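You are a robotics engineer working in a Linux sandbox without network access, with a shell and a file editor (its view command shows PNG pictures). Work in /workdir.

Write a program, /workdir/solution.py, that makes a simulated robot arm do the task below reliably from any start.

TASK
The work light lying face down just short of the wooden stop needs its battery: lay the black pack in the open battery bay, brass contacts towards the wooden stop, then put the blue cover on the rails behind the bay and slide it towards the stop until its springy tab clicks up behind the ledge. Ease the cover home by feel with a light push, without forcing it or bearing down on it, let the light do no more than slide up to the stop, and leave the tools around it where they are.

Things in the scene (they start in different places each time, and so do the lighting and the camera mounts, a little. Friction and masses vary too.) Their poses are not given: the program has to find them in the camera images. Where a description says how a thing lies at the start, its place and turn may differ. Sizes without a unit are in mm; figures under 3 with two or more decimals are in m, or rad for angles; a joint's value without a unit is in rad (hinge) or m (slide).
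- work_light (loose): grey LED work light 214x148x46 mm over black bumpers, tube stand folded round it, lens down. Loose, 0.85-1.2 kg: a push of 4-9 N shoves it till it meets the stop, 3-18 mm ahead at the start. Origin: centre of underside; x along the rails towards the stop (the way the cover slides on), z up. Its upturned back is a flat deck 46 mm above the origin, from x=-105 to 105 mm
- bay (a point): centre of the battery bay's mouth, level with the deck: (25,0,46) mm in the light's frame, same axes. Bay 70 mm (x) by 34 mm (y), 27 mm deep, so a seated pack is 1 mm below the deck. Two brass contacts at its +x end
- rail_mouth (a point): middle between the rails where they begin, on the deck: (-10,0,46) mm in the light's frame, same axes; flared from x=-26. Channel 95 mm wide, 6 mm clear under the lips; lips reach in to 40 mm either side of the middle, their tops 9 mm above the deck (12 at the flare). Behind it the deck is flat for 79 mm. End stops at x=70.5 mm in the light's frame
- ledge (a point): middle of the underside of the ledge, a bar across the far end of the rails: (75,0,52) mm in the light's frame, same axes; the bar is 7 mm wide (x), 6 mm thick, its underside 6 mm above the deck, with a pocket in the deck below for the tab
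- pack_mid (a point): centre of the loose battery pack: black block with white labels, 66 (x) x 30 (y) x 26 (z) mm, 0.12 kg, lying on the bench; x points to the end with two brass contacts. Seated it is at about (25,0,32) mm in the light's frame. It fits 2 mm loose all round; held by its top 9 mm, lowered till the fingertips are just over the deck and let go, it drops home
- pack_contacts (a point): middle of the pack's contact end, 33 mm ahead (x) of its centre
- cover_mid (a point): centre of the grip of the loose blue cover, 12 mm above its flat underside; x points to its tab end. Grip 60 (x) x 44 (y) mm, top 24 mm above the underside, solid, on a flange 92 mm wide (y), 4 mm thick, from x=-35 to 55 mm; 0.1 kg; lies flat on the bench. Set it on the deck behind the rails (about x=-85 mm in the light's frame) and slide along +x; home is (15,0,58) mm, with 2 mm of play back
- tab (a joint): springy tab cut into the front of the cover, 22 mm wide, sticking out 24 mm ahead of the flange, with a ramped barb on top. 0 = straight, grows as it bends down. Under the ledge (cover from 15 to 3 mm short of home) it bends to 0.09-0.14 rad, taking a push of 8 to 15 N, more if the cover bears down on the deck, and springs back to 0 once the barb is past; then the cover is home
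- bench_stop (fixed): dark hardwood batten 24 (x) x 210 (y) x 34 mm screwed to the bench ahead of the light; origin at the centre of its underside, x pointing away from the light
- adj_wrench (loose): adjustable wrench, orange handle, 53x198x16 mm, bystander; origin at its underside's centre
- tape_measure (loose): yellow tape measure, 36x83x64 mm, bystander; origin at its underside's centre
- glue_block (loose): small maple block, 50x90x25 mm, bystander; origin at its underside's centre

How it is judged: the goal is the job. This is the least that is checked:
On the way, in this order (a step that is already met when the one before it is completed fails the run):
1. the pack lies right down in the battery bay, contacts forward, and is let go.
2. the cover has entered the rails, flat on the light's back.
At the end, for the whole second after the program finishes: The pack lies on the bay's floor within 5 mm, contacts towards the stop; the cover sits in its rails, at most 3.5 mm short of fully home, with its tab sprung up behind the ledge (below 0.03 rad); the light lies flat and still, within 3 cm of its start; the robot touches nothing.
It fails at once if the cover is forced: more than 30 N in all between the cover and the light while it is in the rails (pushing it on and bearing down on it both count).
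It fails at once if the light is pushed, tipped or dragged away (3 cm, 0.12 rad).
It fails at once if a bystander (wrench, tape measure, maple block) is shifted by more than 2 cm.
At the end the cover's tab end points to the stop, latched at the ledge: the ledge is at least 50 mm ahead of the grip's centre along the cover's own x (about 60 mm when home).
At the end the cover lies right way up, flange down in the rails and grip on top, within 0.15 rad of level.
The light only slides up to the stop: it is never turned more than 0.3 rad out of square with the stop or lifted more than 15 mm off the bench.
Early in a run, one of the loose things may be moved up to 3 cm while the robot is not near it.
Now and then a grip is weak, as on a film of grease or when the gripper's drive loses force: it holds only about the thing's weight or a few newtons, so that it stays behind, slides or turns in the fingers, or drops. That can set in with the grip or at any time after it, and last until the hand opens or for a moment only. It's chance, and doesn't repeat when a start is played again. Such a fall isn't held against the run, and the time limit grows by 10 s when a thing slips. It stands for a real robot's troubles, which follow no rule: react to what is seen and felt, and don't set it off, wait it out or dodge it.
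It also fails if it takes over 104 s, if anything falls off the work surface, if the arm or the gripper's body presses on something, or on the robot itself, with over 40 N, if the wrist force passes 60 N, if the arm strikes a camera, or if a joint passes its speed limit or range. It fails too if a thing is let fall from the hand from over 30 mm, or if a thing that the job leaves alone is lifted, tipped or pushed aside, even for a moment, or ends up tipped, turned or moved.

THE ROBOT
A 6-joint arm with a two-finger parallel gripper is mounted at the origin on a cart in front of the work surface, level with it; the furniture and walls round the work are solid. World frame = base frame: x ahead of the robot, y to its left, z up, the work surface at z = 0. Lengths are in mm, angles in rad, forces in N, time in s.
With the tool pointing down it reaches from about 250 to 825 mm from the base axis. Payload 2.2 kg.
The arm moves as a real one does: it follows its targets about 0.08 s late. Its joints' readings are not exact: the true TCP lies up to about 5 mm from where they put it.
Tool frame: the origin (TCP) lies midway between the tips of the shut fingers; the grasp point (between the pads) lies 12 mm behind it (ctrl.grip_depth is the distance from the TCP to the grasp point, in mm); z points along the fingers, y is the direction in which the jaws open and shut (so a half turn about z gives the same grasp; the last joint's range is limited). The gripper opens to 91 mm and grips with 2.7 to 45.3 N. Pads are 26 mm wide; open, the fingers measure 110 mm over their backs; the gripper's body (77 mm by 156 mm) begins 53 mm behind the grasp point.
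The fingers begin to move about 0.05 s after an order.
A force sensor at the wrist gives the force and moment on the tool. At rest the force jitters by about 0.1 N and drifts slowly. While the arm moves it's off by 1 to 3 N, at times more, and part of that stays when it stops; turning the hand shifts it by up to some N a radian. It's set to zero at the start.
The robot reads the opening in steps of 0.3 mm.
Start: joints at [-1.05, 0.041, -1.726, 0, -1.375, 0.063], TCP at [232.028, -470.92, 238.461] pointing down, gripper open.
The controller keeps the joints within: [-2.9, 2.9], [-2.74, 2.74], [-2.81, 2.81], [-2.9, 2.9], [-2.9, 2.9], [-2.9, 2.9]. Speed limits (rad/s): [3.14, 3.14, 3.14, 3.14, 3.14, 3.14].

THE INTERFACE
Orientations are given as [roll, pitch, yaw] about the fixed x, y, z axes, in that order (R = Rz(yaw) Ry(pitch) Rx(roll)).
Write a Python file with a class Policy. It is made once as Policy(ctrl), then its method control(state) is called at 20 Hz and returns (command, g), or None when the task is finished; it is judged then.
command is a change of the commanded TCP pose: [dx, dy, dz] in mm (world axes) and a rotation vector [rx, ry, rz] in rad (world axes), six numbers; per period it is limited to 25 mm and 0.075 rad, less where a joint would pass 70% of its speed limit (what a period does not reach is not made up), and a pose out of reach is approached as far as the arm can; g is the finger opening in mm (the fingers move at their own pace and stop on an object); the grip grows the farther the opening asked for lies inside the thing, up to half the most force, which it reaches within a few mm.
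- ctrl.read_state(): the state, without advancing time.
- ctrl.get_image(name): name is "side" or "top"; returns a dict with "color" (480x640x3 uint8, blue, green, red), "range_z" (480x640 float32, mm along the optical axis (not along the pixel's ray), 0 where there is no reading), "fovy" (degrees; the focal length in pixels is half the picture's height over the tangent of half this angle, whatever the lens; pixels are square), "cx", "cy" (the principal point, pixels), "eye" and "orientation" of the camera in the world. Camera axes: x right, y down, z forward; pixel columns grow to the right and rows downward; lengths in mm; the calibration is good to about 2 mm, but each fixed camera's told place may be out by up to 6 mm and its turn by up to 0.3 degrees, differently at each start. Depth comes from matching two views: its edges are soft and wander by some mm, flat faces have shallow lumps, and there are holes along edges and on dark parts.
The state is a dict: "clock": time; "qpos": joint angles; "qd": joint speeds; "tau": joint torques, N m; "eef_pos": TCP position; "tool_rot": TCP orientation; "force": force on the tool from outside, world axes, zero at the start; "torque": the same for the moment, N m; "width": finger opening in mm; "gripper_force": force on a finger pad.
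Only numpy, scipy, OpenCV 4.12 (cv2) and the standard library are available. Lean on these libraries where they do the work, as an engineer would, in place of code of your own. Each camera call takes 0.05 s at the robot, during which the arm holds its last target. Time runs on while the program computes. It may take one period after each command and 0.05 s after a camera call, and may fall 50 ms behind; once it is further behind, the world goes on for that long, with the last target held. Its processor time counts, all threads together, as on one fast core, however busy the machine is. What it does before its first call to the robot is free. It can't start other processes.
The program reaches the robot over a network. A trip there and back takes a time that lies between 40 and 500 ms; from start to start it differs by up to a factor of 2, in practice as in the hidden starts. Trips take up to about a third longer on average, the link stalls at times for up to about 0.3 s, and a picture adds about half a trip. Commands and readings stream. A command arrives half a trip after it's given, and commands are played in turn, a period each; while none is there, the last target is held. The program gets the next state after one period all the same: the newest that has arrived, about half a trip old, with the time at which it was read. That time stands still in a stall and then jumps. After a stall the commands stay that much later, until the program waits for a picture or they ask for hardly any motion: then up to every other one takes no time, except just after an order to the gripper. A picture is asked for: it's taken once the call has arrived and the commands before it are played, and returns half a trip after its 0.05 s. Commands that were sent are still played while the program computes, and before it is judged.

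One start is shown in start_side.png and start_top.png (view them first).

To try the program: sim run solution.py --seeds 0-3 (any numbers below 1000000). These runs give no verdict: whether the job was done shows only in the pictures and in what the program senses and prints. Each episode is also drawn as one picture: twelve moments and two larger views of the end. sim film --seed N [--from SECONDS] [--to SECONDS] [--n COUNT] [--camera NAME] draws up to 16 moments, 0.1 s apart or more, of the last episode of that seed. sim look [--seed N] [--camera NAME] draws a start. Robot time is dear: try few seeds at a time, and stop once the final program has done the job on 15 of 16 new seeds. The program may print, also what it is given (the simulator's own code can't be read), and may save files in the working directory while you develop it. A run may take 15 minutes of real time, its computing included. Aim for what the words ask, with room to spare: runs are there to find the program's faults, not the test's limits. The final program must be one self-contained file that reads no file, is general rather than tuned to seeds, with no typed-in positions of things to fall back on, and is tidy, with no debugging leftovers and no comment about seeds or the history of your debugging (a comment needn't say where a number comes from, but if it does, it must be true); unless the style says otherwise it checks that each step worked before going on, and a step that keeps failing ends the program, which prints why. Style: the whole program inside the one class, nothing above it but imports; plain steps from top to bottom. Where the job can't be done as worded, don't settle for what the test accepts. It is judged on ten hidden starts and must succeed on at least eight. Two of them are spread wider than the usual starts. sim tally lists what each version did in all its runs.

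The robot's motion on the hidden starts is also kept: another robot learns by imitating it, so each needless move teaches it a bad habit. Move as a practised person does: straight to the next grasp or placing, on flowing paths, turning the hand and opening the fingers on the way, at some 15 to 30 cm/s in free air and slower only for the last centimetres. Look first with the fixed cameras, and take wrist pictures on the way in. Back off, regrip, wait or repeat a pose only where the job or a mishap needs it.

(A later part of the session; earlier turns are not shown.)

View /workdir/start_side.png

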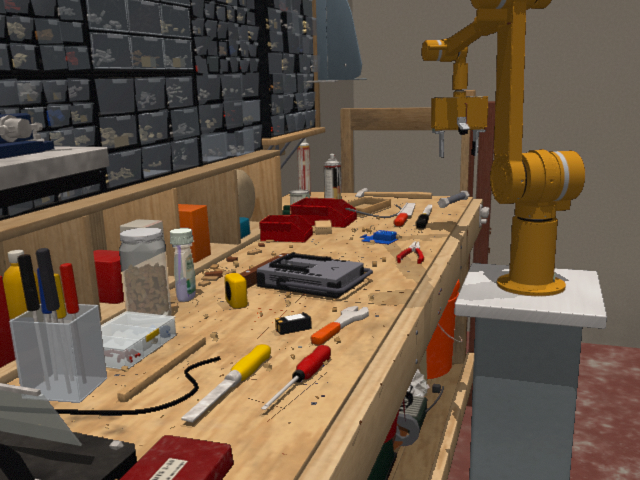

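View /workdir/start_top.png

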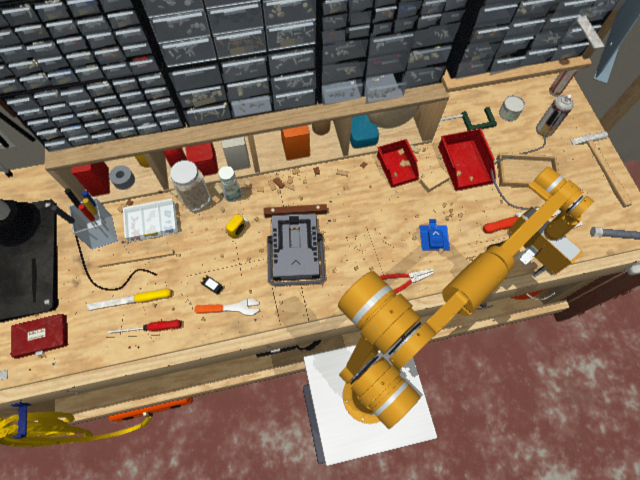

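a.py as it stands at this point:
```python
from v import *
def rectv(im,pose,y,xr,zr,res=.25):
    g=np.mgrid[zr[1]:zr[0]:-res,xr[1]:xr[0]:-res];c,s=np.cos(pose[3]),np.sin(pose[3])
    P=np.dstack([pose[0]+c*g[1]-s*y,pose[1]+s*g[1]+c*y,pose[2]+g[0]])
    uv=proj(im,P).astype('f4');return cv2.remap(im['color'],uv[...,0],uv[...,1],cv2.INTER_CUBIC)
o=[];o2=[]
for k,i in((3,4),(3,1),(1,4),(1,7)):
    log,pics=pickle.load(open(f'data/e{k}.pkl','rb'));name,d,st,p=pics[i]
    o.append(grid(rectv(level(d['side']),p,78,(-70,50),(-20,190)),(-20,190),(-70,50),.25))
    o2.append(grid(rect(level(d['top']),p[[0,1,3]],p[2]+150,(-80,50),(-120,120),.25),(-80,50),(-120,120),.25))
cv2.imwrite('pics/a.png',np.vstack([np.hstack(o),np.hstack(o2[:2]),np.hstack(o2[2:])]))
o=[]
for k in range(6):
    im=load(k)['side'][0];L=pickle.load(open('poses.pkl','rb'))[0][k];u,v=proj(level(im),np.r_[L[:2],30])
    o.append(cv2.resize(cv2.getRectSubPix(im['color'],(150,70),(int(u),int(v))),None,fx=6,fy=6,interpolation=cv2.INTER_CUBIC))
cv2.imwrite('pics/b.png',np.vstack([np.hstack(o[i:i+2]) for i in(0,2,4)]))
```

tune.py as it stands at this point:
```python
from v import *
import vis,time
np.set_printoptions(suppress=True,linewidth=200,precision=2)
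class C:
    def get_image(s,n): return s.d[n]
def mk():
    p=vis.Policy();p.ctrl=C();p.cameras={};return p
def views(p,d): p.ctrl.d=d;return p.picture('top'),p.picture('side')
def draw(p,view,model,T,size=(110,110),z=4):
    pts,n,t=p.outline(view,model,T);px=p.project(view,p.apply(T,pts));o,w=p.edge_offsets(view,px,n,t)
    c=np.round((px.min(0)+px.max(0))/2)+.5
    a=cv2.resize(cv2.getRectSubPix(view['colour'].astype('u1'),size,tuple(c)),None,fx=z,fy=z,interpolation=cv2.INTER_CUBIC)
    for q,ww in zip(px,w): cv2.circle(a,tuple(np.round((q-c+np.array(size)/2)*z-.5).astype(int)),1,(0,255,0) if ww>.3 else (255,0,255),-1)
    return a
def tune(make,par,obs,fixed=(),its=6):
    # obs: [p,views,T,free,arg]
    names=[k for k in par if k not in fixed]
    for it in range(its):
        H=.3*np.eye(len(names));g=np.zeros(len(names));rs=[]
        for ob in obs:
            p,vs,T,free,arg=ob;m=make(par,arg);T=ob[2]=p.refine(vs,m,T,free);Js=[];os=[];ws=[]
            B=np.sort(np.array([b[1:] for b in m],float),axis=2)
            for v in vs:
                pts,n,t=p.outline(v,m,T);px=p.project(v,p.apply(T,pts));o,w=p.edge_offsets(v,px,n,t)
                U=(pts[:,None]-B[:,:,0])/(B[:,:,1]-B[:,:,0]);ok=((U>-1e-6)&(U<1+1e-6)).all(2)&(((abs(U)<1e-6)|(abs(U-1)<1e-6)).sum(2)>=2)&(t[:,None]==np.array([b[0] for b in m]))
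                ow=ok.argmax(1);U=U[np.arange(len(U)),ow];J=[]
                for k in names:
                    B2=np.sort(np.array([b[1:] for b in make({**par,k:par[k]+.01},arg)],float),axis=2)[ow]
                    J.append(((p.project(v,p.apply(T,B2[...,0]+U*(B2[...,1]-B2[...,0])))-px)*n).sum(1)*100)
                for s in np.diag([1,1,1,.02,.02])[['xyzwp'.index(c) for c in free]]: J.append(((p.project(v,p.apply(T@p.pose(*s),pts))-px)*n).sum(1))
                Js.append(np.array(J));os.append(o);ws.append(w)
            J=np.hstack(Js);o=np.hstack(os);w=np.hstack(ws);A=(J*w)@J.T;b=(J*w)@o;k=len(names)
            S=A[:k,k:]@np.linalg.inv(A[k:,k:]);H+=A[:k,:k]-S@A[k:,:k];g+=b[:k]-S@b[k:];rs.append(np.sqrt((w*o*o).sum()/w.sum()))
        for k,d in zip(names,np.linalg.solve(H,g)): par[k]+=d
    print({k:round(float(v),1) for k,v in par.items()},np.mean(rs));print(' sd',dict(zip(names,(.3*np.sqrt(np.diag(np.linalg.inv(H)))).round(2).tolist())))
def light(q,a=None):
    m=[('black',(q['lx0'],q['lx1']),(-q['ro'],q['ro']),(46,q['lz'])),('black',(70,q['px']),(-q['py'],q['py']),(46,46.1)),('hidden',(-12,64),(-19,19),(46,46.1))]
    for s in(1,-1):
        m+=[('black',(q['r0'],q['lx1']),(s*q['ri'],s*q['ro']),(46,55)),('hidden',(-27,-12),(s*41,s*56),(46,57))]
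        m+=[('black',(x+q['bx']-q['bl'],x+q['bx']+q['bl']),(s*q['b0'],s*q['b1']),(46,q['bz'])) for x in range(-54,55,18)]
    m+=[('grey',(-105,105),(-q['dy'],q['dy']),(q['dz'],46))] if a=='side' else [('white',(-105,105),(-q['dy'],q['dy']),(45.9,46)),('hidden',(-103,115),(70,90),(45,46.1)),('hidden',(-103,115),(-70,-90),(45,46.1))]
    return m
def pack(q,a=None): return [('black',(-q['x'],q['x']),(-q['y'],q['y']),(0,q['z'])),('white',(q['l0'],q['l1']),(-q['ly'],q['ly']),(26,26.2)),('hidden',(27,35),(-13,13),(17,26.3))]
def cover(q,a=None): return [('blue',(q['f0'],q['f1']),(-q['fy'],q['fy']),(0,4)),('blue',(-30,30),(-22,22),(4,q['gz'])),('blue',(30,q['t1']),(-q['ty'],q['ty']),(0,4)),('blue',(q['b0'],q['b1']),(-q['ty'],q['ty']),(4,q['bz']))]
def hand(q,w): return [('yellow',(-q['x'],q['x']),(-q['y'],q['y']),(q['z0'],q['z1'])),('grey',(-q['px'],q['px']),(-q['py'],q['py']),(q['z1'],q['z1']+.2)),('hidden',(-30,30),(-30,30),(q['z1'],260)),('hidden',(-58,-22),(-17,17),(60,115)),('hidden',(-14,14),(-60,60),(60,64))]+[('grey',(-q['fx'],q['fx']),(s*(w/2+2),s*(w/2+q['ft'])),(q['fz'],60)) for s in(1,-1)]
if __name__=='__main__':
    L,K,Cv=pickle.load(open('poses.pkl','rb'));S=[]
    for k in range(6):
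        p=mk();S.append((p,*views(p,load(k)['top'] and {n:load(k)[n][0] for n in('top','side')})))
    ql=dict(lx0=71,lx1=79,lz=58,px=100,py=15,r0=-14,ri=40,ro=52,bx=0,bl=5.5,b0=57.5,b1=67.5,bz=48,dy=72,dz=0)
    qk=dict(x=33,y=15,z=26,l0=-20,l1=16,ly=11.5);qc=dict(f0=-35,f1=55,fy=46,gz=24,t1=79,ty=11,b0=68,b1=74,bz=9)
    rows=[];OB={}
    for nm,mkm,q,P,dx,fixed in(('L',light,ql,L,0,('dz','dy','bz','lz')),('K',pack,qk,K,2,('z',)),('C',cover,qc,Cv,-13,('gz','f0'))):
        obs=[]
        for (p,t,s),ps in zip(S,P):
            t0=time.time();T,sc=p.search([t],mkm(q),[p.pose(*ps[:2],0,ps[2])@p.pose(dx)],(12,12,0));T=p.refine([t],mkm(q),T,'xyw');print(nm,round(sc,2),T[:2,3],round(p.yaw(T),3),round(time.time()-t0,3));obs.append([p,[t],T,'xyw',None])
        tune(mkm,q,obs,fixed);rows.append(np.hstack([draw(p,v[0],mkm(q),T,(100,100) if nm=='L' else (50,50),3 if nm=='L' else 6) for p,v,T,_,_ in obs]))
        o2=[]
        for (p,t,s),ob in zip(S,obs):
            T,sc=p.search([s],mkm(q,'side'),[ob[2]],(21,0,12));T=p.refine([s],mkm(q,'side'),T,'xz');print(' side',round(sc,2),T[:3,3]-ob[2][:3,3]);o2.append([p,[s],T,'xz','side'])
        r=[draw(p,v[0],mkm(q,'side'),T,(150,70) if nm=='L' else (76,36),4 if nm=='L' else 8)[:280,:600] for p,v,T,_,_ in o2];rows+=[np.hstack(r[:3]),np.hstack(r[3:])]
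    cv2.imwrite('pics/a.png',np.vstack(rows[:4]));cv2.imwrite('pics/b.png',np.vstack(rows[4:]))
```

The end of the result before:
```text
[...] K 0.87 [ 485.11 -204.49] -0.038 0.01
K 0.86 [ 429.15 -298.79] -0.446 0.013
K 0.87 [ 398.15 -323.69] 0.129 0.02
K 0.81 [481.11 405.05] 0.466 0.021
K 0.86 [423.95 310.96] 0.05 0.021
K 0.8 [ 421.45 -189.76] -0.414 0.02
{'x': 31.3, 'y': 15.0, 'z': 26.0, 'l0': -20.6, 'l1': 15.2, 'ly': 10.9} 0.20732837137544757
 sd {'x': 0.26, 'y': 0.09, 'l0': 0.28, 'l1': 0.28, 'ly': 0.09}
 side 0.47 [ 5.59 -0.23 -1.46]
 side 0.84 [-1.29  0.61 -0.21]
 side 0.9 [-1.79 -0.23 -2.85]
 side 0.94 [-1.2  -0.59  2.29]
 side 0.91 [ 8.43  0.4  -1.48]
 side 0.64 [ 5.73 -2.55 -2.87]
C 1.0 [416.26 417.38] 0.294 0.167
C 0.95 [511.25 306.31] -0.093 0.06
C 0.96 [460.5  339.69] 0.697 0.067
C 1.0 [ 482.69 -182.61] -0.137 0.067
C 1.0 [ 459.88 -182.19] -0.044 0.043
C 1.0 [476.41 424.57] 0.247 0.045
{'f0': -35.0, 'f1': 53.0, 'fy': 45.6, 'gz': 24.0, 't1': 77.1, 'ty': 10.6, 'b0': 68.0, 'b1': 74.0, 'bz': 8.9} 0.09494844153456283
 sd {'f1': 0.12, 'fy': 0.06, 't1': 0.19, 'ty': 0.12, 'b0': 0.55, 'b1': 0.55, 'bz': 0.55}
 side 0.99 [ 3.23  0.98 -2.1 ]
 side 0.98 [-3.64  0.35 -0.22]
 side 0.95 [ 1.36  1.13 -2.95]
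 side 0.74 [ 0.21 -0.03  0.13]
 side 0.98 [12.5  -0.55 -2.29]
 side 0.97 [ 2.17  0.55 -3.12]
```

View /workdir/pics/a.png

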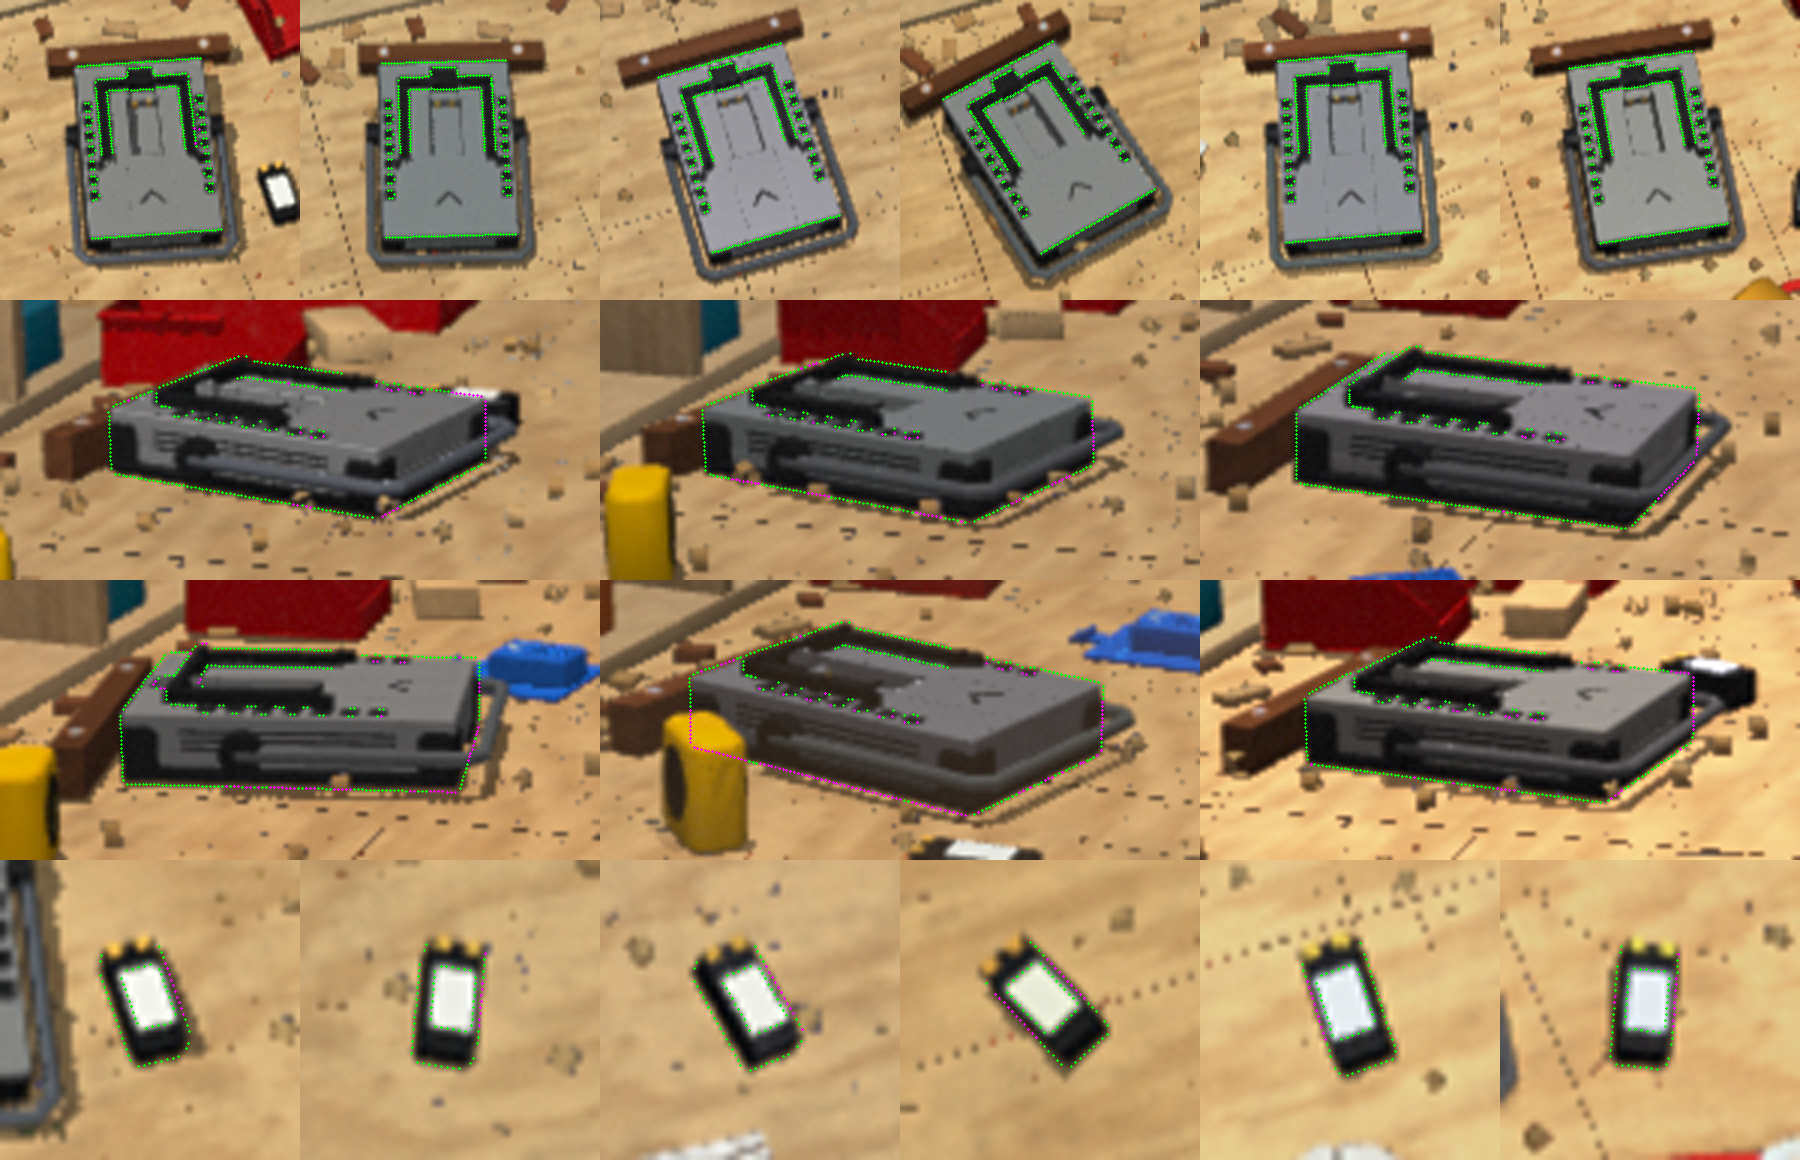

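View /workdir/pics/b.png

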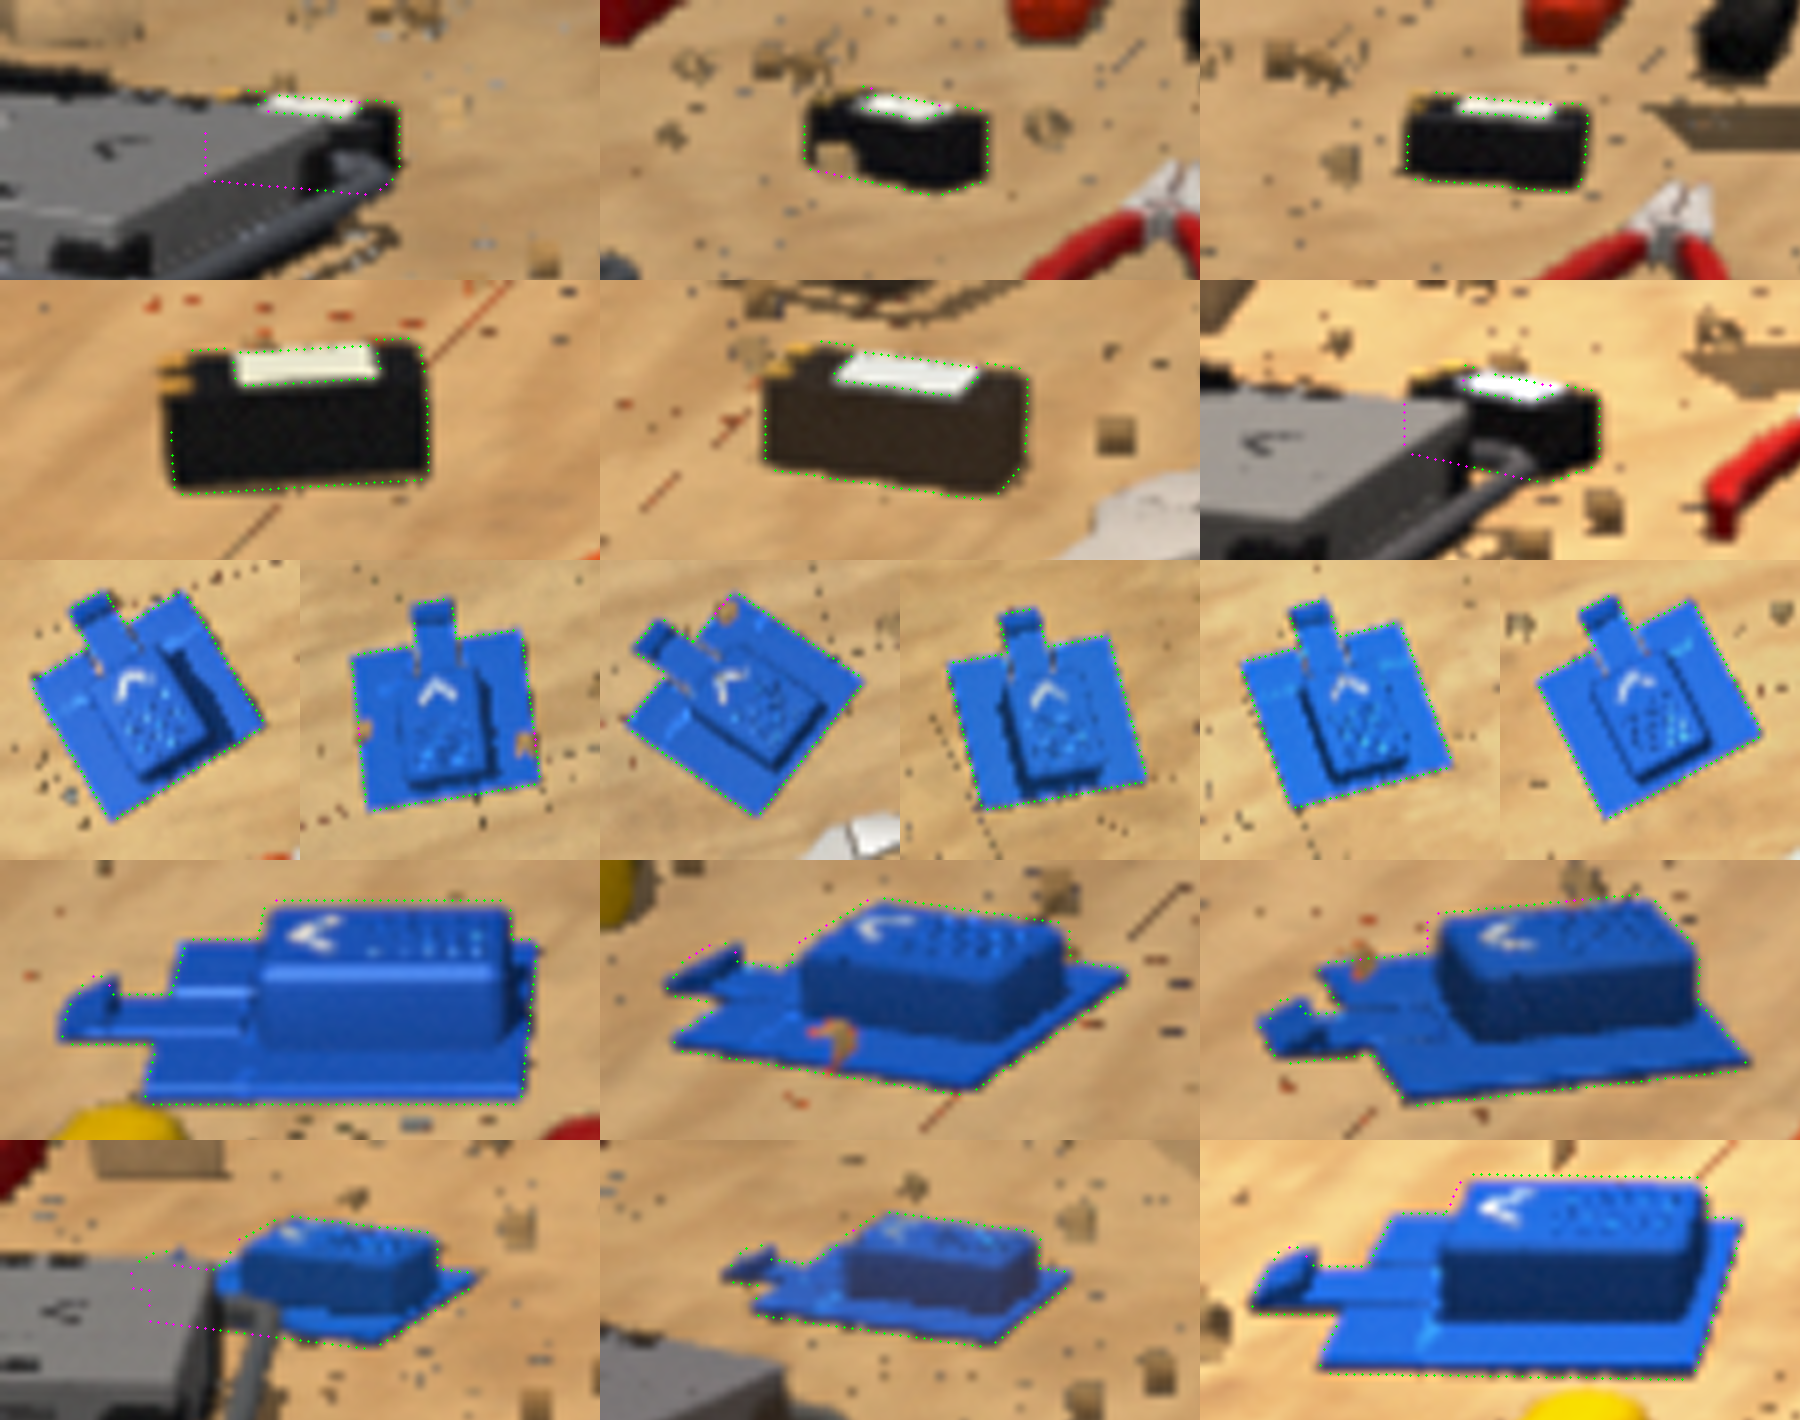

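```bash
cd /workdir; cat > tune2.py <<'E'
from tune import *
ql={'lx0': 71.4, 'lx1': 79.8, 'lz': 58.0, 'px': 97.7, 'py': 14.8, 'r0': -14.0, 'ri': 40.0, 'ro': 51.3, 'bx': -1.7, 'bl': 4.5, 'b0': 58.0, 'b1': 67.5, 'bz': 48.0, 'dy': 72.0, 'dz': 0.0}
qk=dict(x=33,y=15,z=26,l0=-19,l1=17,ly=11)
L,K,Cv=pickle.load(open('poses.pkl','rb'))
# pack dims from side
obs=[];ol=[]
for k in range(6):
    p=mk();t,s=views(p,{n:load(k)[n][0] for n in('top','side')})
    T,_=p.search([t],light(ql),[p.pose(*L[k][:2],0,L[k][2])],(9,9,0));T=p.refine([t],light(ql),T,'xyw');T,_=p.search([s],light(ql,'side'),[T],(21,0,9));ol.append([p,[s],T,'xz','side'])
    if k in(0,5):continue
    T,_=p.search([t],pack(qk),[p.pose(*K[k][:2],0,K[k][2])],(9,9,0));T=p.refine([t],pack(qk),T,'xyw');T,_=p.search([s],pack(qk),[T],(21,0,9));obs.append([p,[s],T,'xz',None])
tune(pack,dict(qk),obs,('y','ly'))
tune(light,dict(ql),ol,[k for k in ql if k not in('bz','bx','dy','dz','lx1')])
qh=dict(x=22,y=78,z0=70,z1=157,px=20.5,py=73,fx=13,ft=9.5,fz=0);obs=[];meta=[]
for k in(3,1):
    log,pics=pickle.load(open(f'data/e{k}.pkl','rb'));p=mk();t,s=views(p,pics[0][1])
    T,_=p.search([t],light(ql),[p.pose(*L[k][:2],0,L[k][2])],(9,9,0));T=p.refine([t],light(ql),T,'xyw')
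    S,_=p.search([s],light(ql,'side'),[T],(21,0,9));S=p.refine([s],light(ql,'side'),S,'xz');p.cameras['side']=T@np.linalg.inv(S)@p.cameras['side']
    for name,d,st,cmd in pics:
        vs=views(p,d);H=p.pose(*st['eef_pos'],*st['tool_rot'][::-1])@p.pose(roll=np.pi)
        t0=time.time();G,sc=p.search(vs,hand(qh,st['width']),[H],(18,18,9));obs.append([p,vs,G,'xyz',st['width']]);meta.append((name,H,sc,time.time()-t0))
tune(hand,qh,obs,('fz',),8)
for (p,vs,G,_,w),(name,H,sc,dt) in zip(obs,meta): print(name,round(sc,2),round(dt,2),G[:3,3]-H[:3,3],H[:3,3])
r=[np.hstack([draw(p,vs[j],hand(qh,w),G,(100,110),3) for p,vs,G,_,w in obs[i:i+6]]) for i in(0,6,12) for j in(0,1)]
cv2.imwrite('pics/a.png',np.vstack(r))
E
python3 tune2.py
```

View /workdir/pics/a.png

```text
{'x': 32.0, 'y': 15.0, 'z': 24.4, 'l0': -20.5, 'l1': 14.3, 'ly': 11.0} 0.20142809378841767
 sd {'x': 0.09, 'z': 0.14, 'l0': 0.25, 'l1': 0.25}
{'lx0': 71.4, 'lx1': 79.6, 'lz': 58.0, 'px': 97.7, 'py': 14.8, 'r0': -14.0, 'ri': 40.0, 'ro': 51.3, 'bx': -2.2, 'bl': 4.5, 'b0': 58.0, 'b1': 67.5, 'bz': 48.1, 'dy': 71.1, 'dz': 0.7} 0.2663802591926652
 sd {'lx1': 0.15, 'bx': 0.25, 'bz': 0.12, 'dy': 0.15, 'dz': 0.08}
{'x': 21.4, 'y': 78.1, 'z0': 69.9, 'z1': 156.8, 'px': 20.2, 'py': 72.3, 'fx': 13.2, 'ft': 9.9, 'fz': 0.0} 0.25130226880707746
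 sd {'x': 0.03, 'y': 0.03, 'z0': 0.15, 'z1': 0.14, 'px': 0.04, 'py': 0.04, 'fx': 0.04, 'ft': 0.08}
start 0.72 0.14 [-0.55  3.99  3.44] [ 231.89 -470.56  237.66]
over 0.69 0.11 [-5.41  7.31 11.52] [480.09 402.52  53.9 ]
at 0.59 0.11 [-5.63  6.82 11.37] [480.24 402.42  15.61]
lift 0.65 0.12 [-5.88  6.56 10.01] [480.13 402.69  94.95]
bay 0.78 0.11 [-5.41  8.2  11.07] [601.84  26.26  75.5 ]
deck 0.81 0.08 [-5.13  8.6  10.69] [522.93   8.66  74.93]
overc 0.8 0.09 [-3.88  8.26 10.46] [ 481.18 -182.87   49.14]
liftc 0.82 0.08 [-5.53  9.34  9.18] [ 481.09 -182.7    89.21]
cdeck 0.85 0.08 [-4.66  7.95 10.36] [494.22   2.4   67.41]
start 0.66 0.07 [ 2.79 -0.5  10.81] [ 231.88 -470.56  237.66]
over 0.72 0.12 [ 1.36  0.18 11.98] [ 426.58 -297.7    54.29]
at 0.72 0.1 [ 1.08  0.17 11.29] [ 426.59 -297.74   15.8 ]
lift 0.76 0.12 [ 0.35  1.22 11.66] [ 426.13 -297.92   94.41]
bay 0.71 0.11 [ 1.66 -1.05 11.9 ] [616.12 -15.61  75.64]
deck 0.71 0.1 [ 1.2  -0.59 12.17] [537.36   2.71  74.62]
overc 0.6 0.08 [ 1.01 -1.92 11.94] [510.46 305.56  49.17]
liftc 0.59 0.08 [ 1.13 -2.14 11.21] [510.07 305.33  89.08]
cdeck 0.75 0.09 [ 0.78 -0.2  12.22] [508.87   9.65  67.76]
```

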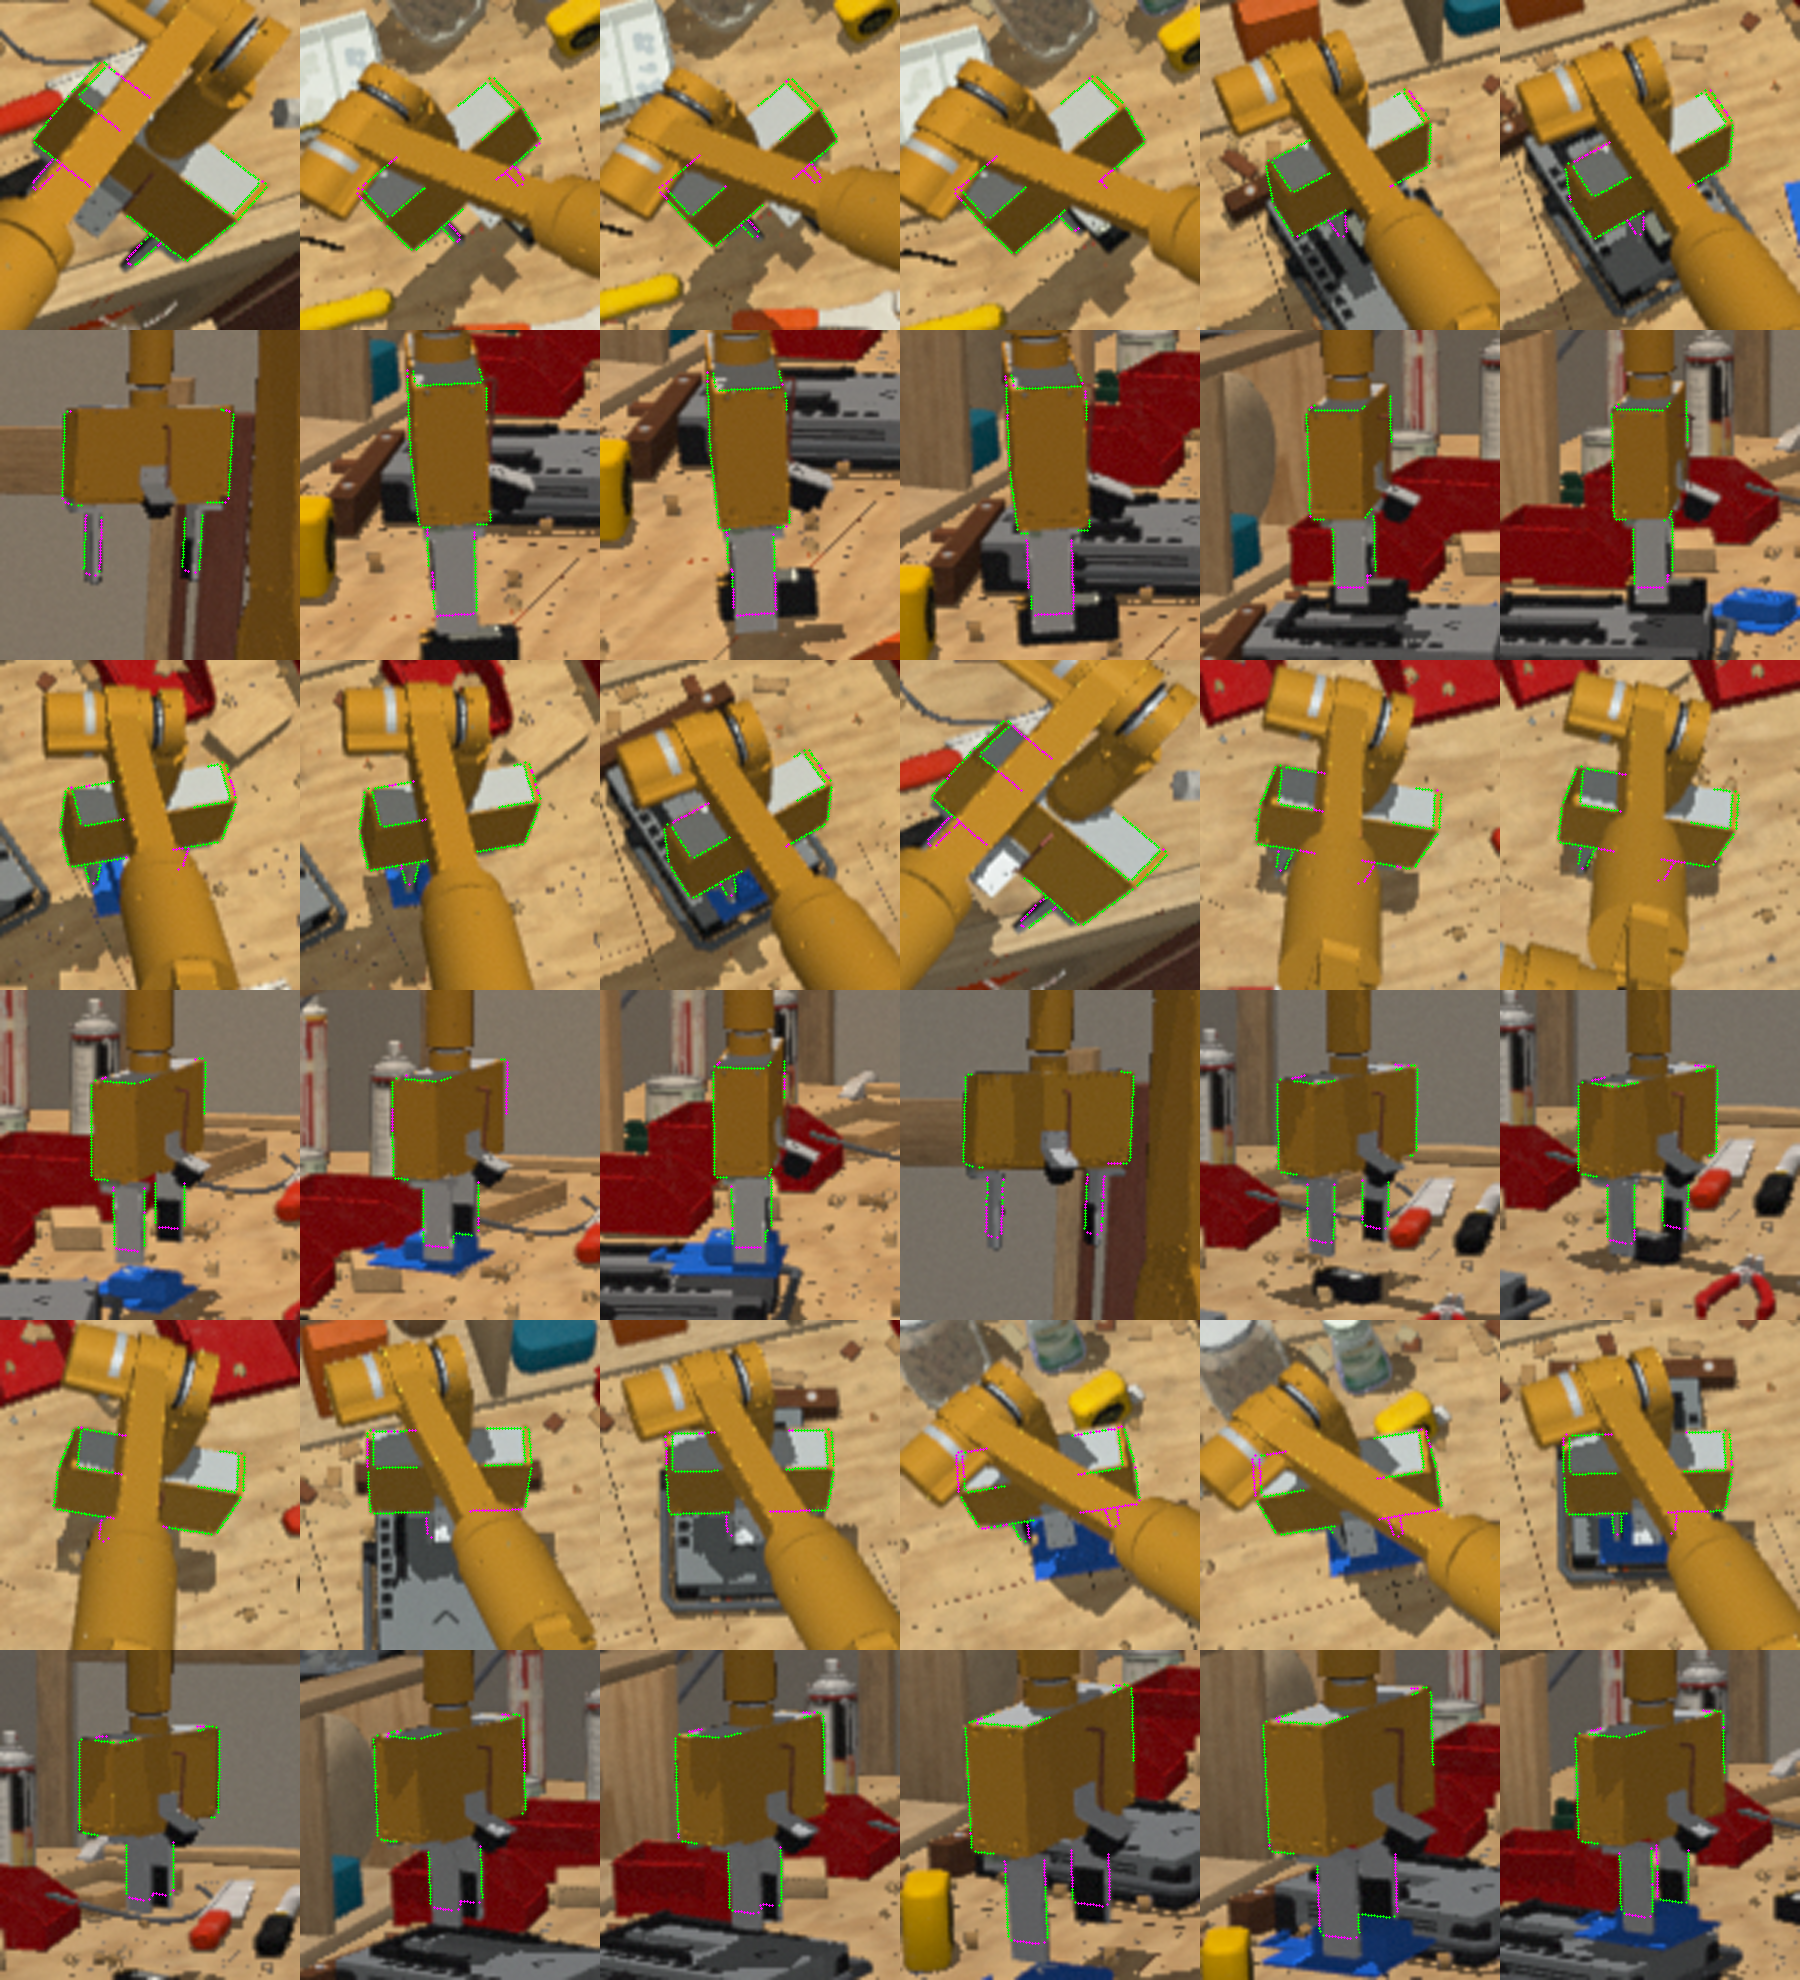

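```bash
cd /workdir; sed -i 's/z0=70,z1=157/z0=80,z1=167/; s/(60,115)),(.hidden.,(-14,14),(-60,60),(60,64))/(66,125))/' tune2.py; sed -i "s/(60,115)),('hidden',(-14,14),(-60,60),(60,64))/(66,125)),('hidden',(-14,14),(-60,60),(68,72))/; s/(q\['fz'\],60)/(q['fz'],68)/" tune.py; sed -i "s/tune(hand,qh,obs,('fz',),8)/tune(hand,qh,obs,('z1',),10)/" tune2.py; python3 tune2.py | tail -20
cat > a.py <<'E'
from tune import *
L=[(568.04,-79.07,-0.224),(592.27,-8.97,-0.237),(514.78,78.77,0.03),(578,22.62,0.222),(555.65,101.79,-0.226),(519.62,-34.87,-0.129)]
stop=lambda q,a=None:[('black',(-12,12),(-q['y'],q['y']),(0,34)),('hidden',(-60,-11),(-85,85),(0,46))]
r=[]
for k in range(6):
    p=mk();t,s=views(p,{n:load(k)[n][0] for n in('top','side')});Lp=p.pose(*L[k][:2],0,L[k][2])
    T,sc=p.search([t],stop({'y':105}),[Lp@p.pose(129,yaw=a) for a in(-.06,0,.06)],(15,24,0));T=p.refine([t],stop({'y':105}),T,'xyw');D=np.linalg.inv(Lp)@T;print(sc,D[:2,3]-[119,0],p.yaw(D));r.append(draw(p,t,stop({'y':105}),T,(100,60),6))
cv2.imwrite('pics/a.png',np.vstack([np.hstack(r[:3]),np.hstack(r[3:])]))
E
python3 a.py
```

View /workdir/pics/a.png

```text
{'x': 21.4, 'y': 78.1, 'z0': 80.1, 'z1': 167.0, 'px': 20.2, 'py': 72.4, 'fx': 13.2, 'ft': 9.2, 'fz': -3.5} 0.2518339863610003
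 sd {'x': 0.03, 'y': 0.03, 'z0': 0.07, 'px': 0.04, 'py': 0.04, 'fx': 0.04, 'ft': 0.07, 'fz': 0.09}
start 0.72 0.09 [-0.63  4.18 -6.43] [ 231.89 -470.56  237.66]
over 0.76 0.09 [-5.52  7.27  1.39] [480.09 402.52  53.9 ]
at 0.67 0.08 [-5.61  6.73  1.44] [480.24 402.42  15.61]
lift 0.63 0.08 [-5.97  6.54 -0.14] [480.13 402.69  94.95]
bay 0.77 0.08 [-5.41  8.21  0.89] [601.84  26.26  75.5 ]
deck 0.79 0.08 [-5.14  8.58  0.47] [522.93   8.66  74.93]
overc 0.84 0.1 [-3.92  8.12  0.34] [ 481.18 -182.87   49.14]
liftc 0.82 0.08 [-5.33  9.18 -1.39] [ 481.09 -182.7    89.21]
cdeck 0.85 0.1 [-4.73  7.9   0.15] [494.22   2.4   67.41]
start 0.68 0.07 [ 3.74 -2.78 -2.87] [ 231.88 -470.56  237.66]
over 0.78 0.1 [1.22 0.19 1.89] [ 426.58 -297.7    54.29]
at 0.75 0.08 [1.15 0.09 1.01] [ 426.59 -297.74   15.8 ]
lift 0.79 0.08 [0.42 1.23 1.54] [ 426.13 -297.92   94.41]
bay 0.78 0.12 [ 1.6  -1.04  1.74] [616.12 -15.61  75.64]
deck 0.73 0.13 [ 1.23 -0.58  1.96] [537.36   2.71  74.62]
overc 0.65 0.11 [ 0.92 -1.96  1.68] [510.46 305.56  49.17]
liftc 0.57 0.12 [ 1.06 -2.15  0.88] [510.07 305.33  89.08]
cdeck 0.76 0.09 [ 0.71 -0.13  1.93] [508.87   9.65  67.76]
0.5706588722938715 [ 9.4  -1.36] 0.019757760802960433
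0.5798993002284657 [ 6.93 -9.53] -0.00811244021141202
0.5863856437594391 [16.94  3.33] 0.013142147948289792
0.6226981197084699 [12.6   3.05] 0.006150175936359794
0.4443751474444786 [8.99 3.6 ] 0.012463985044336457
0.6624791317207869 [-7.01  5.63] 0.01984526892490473
```

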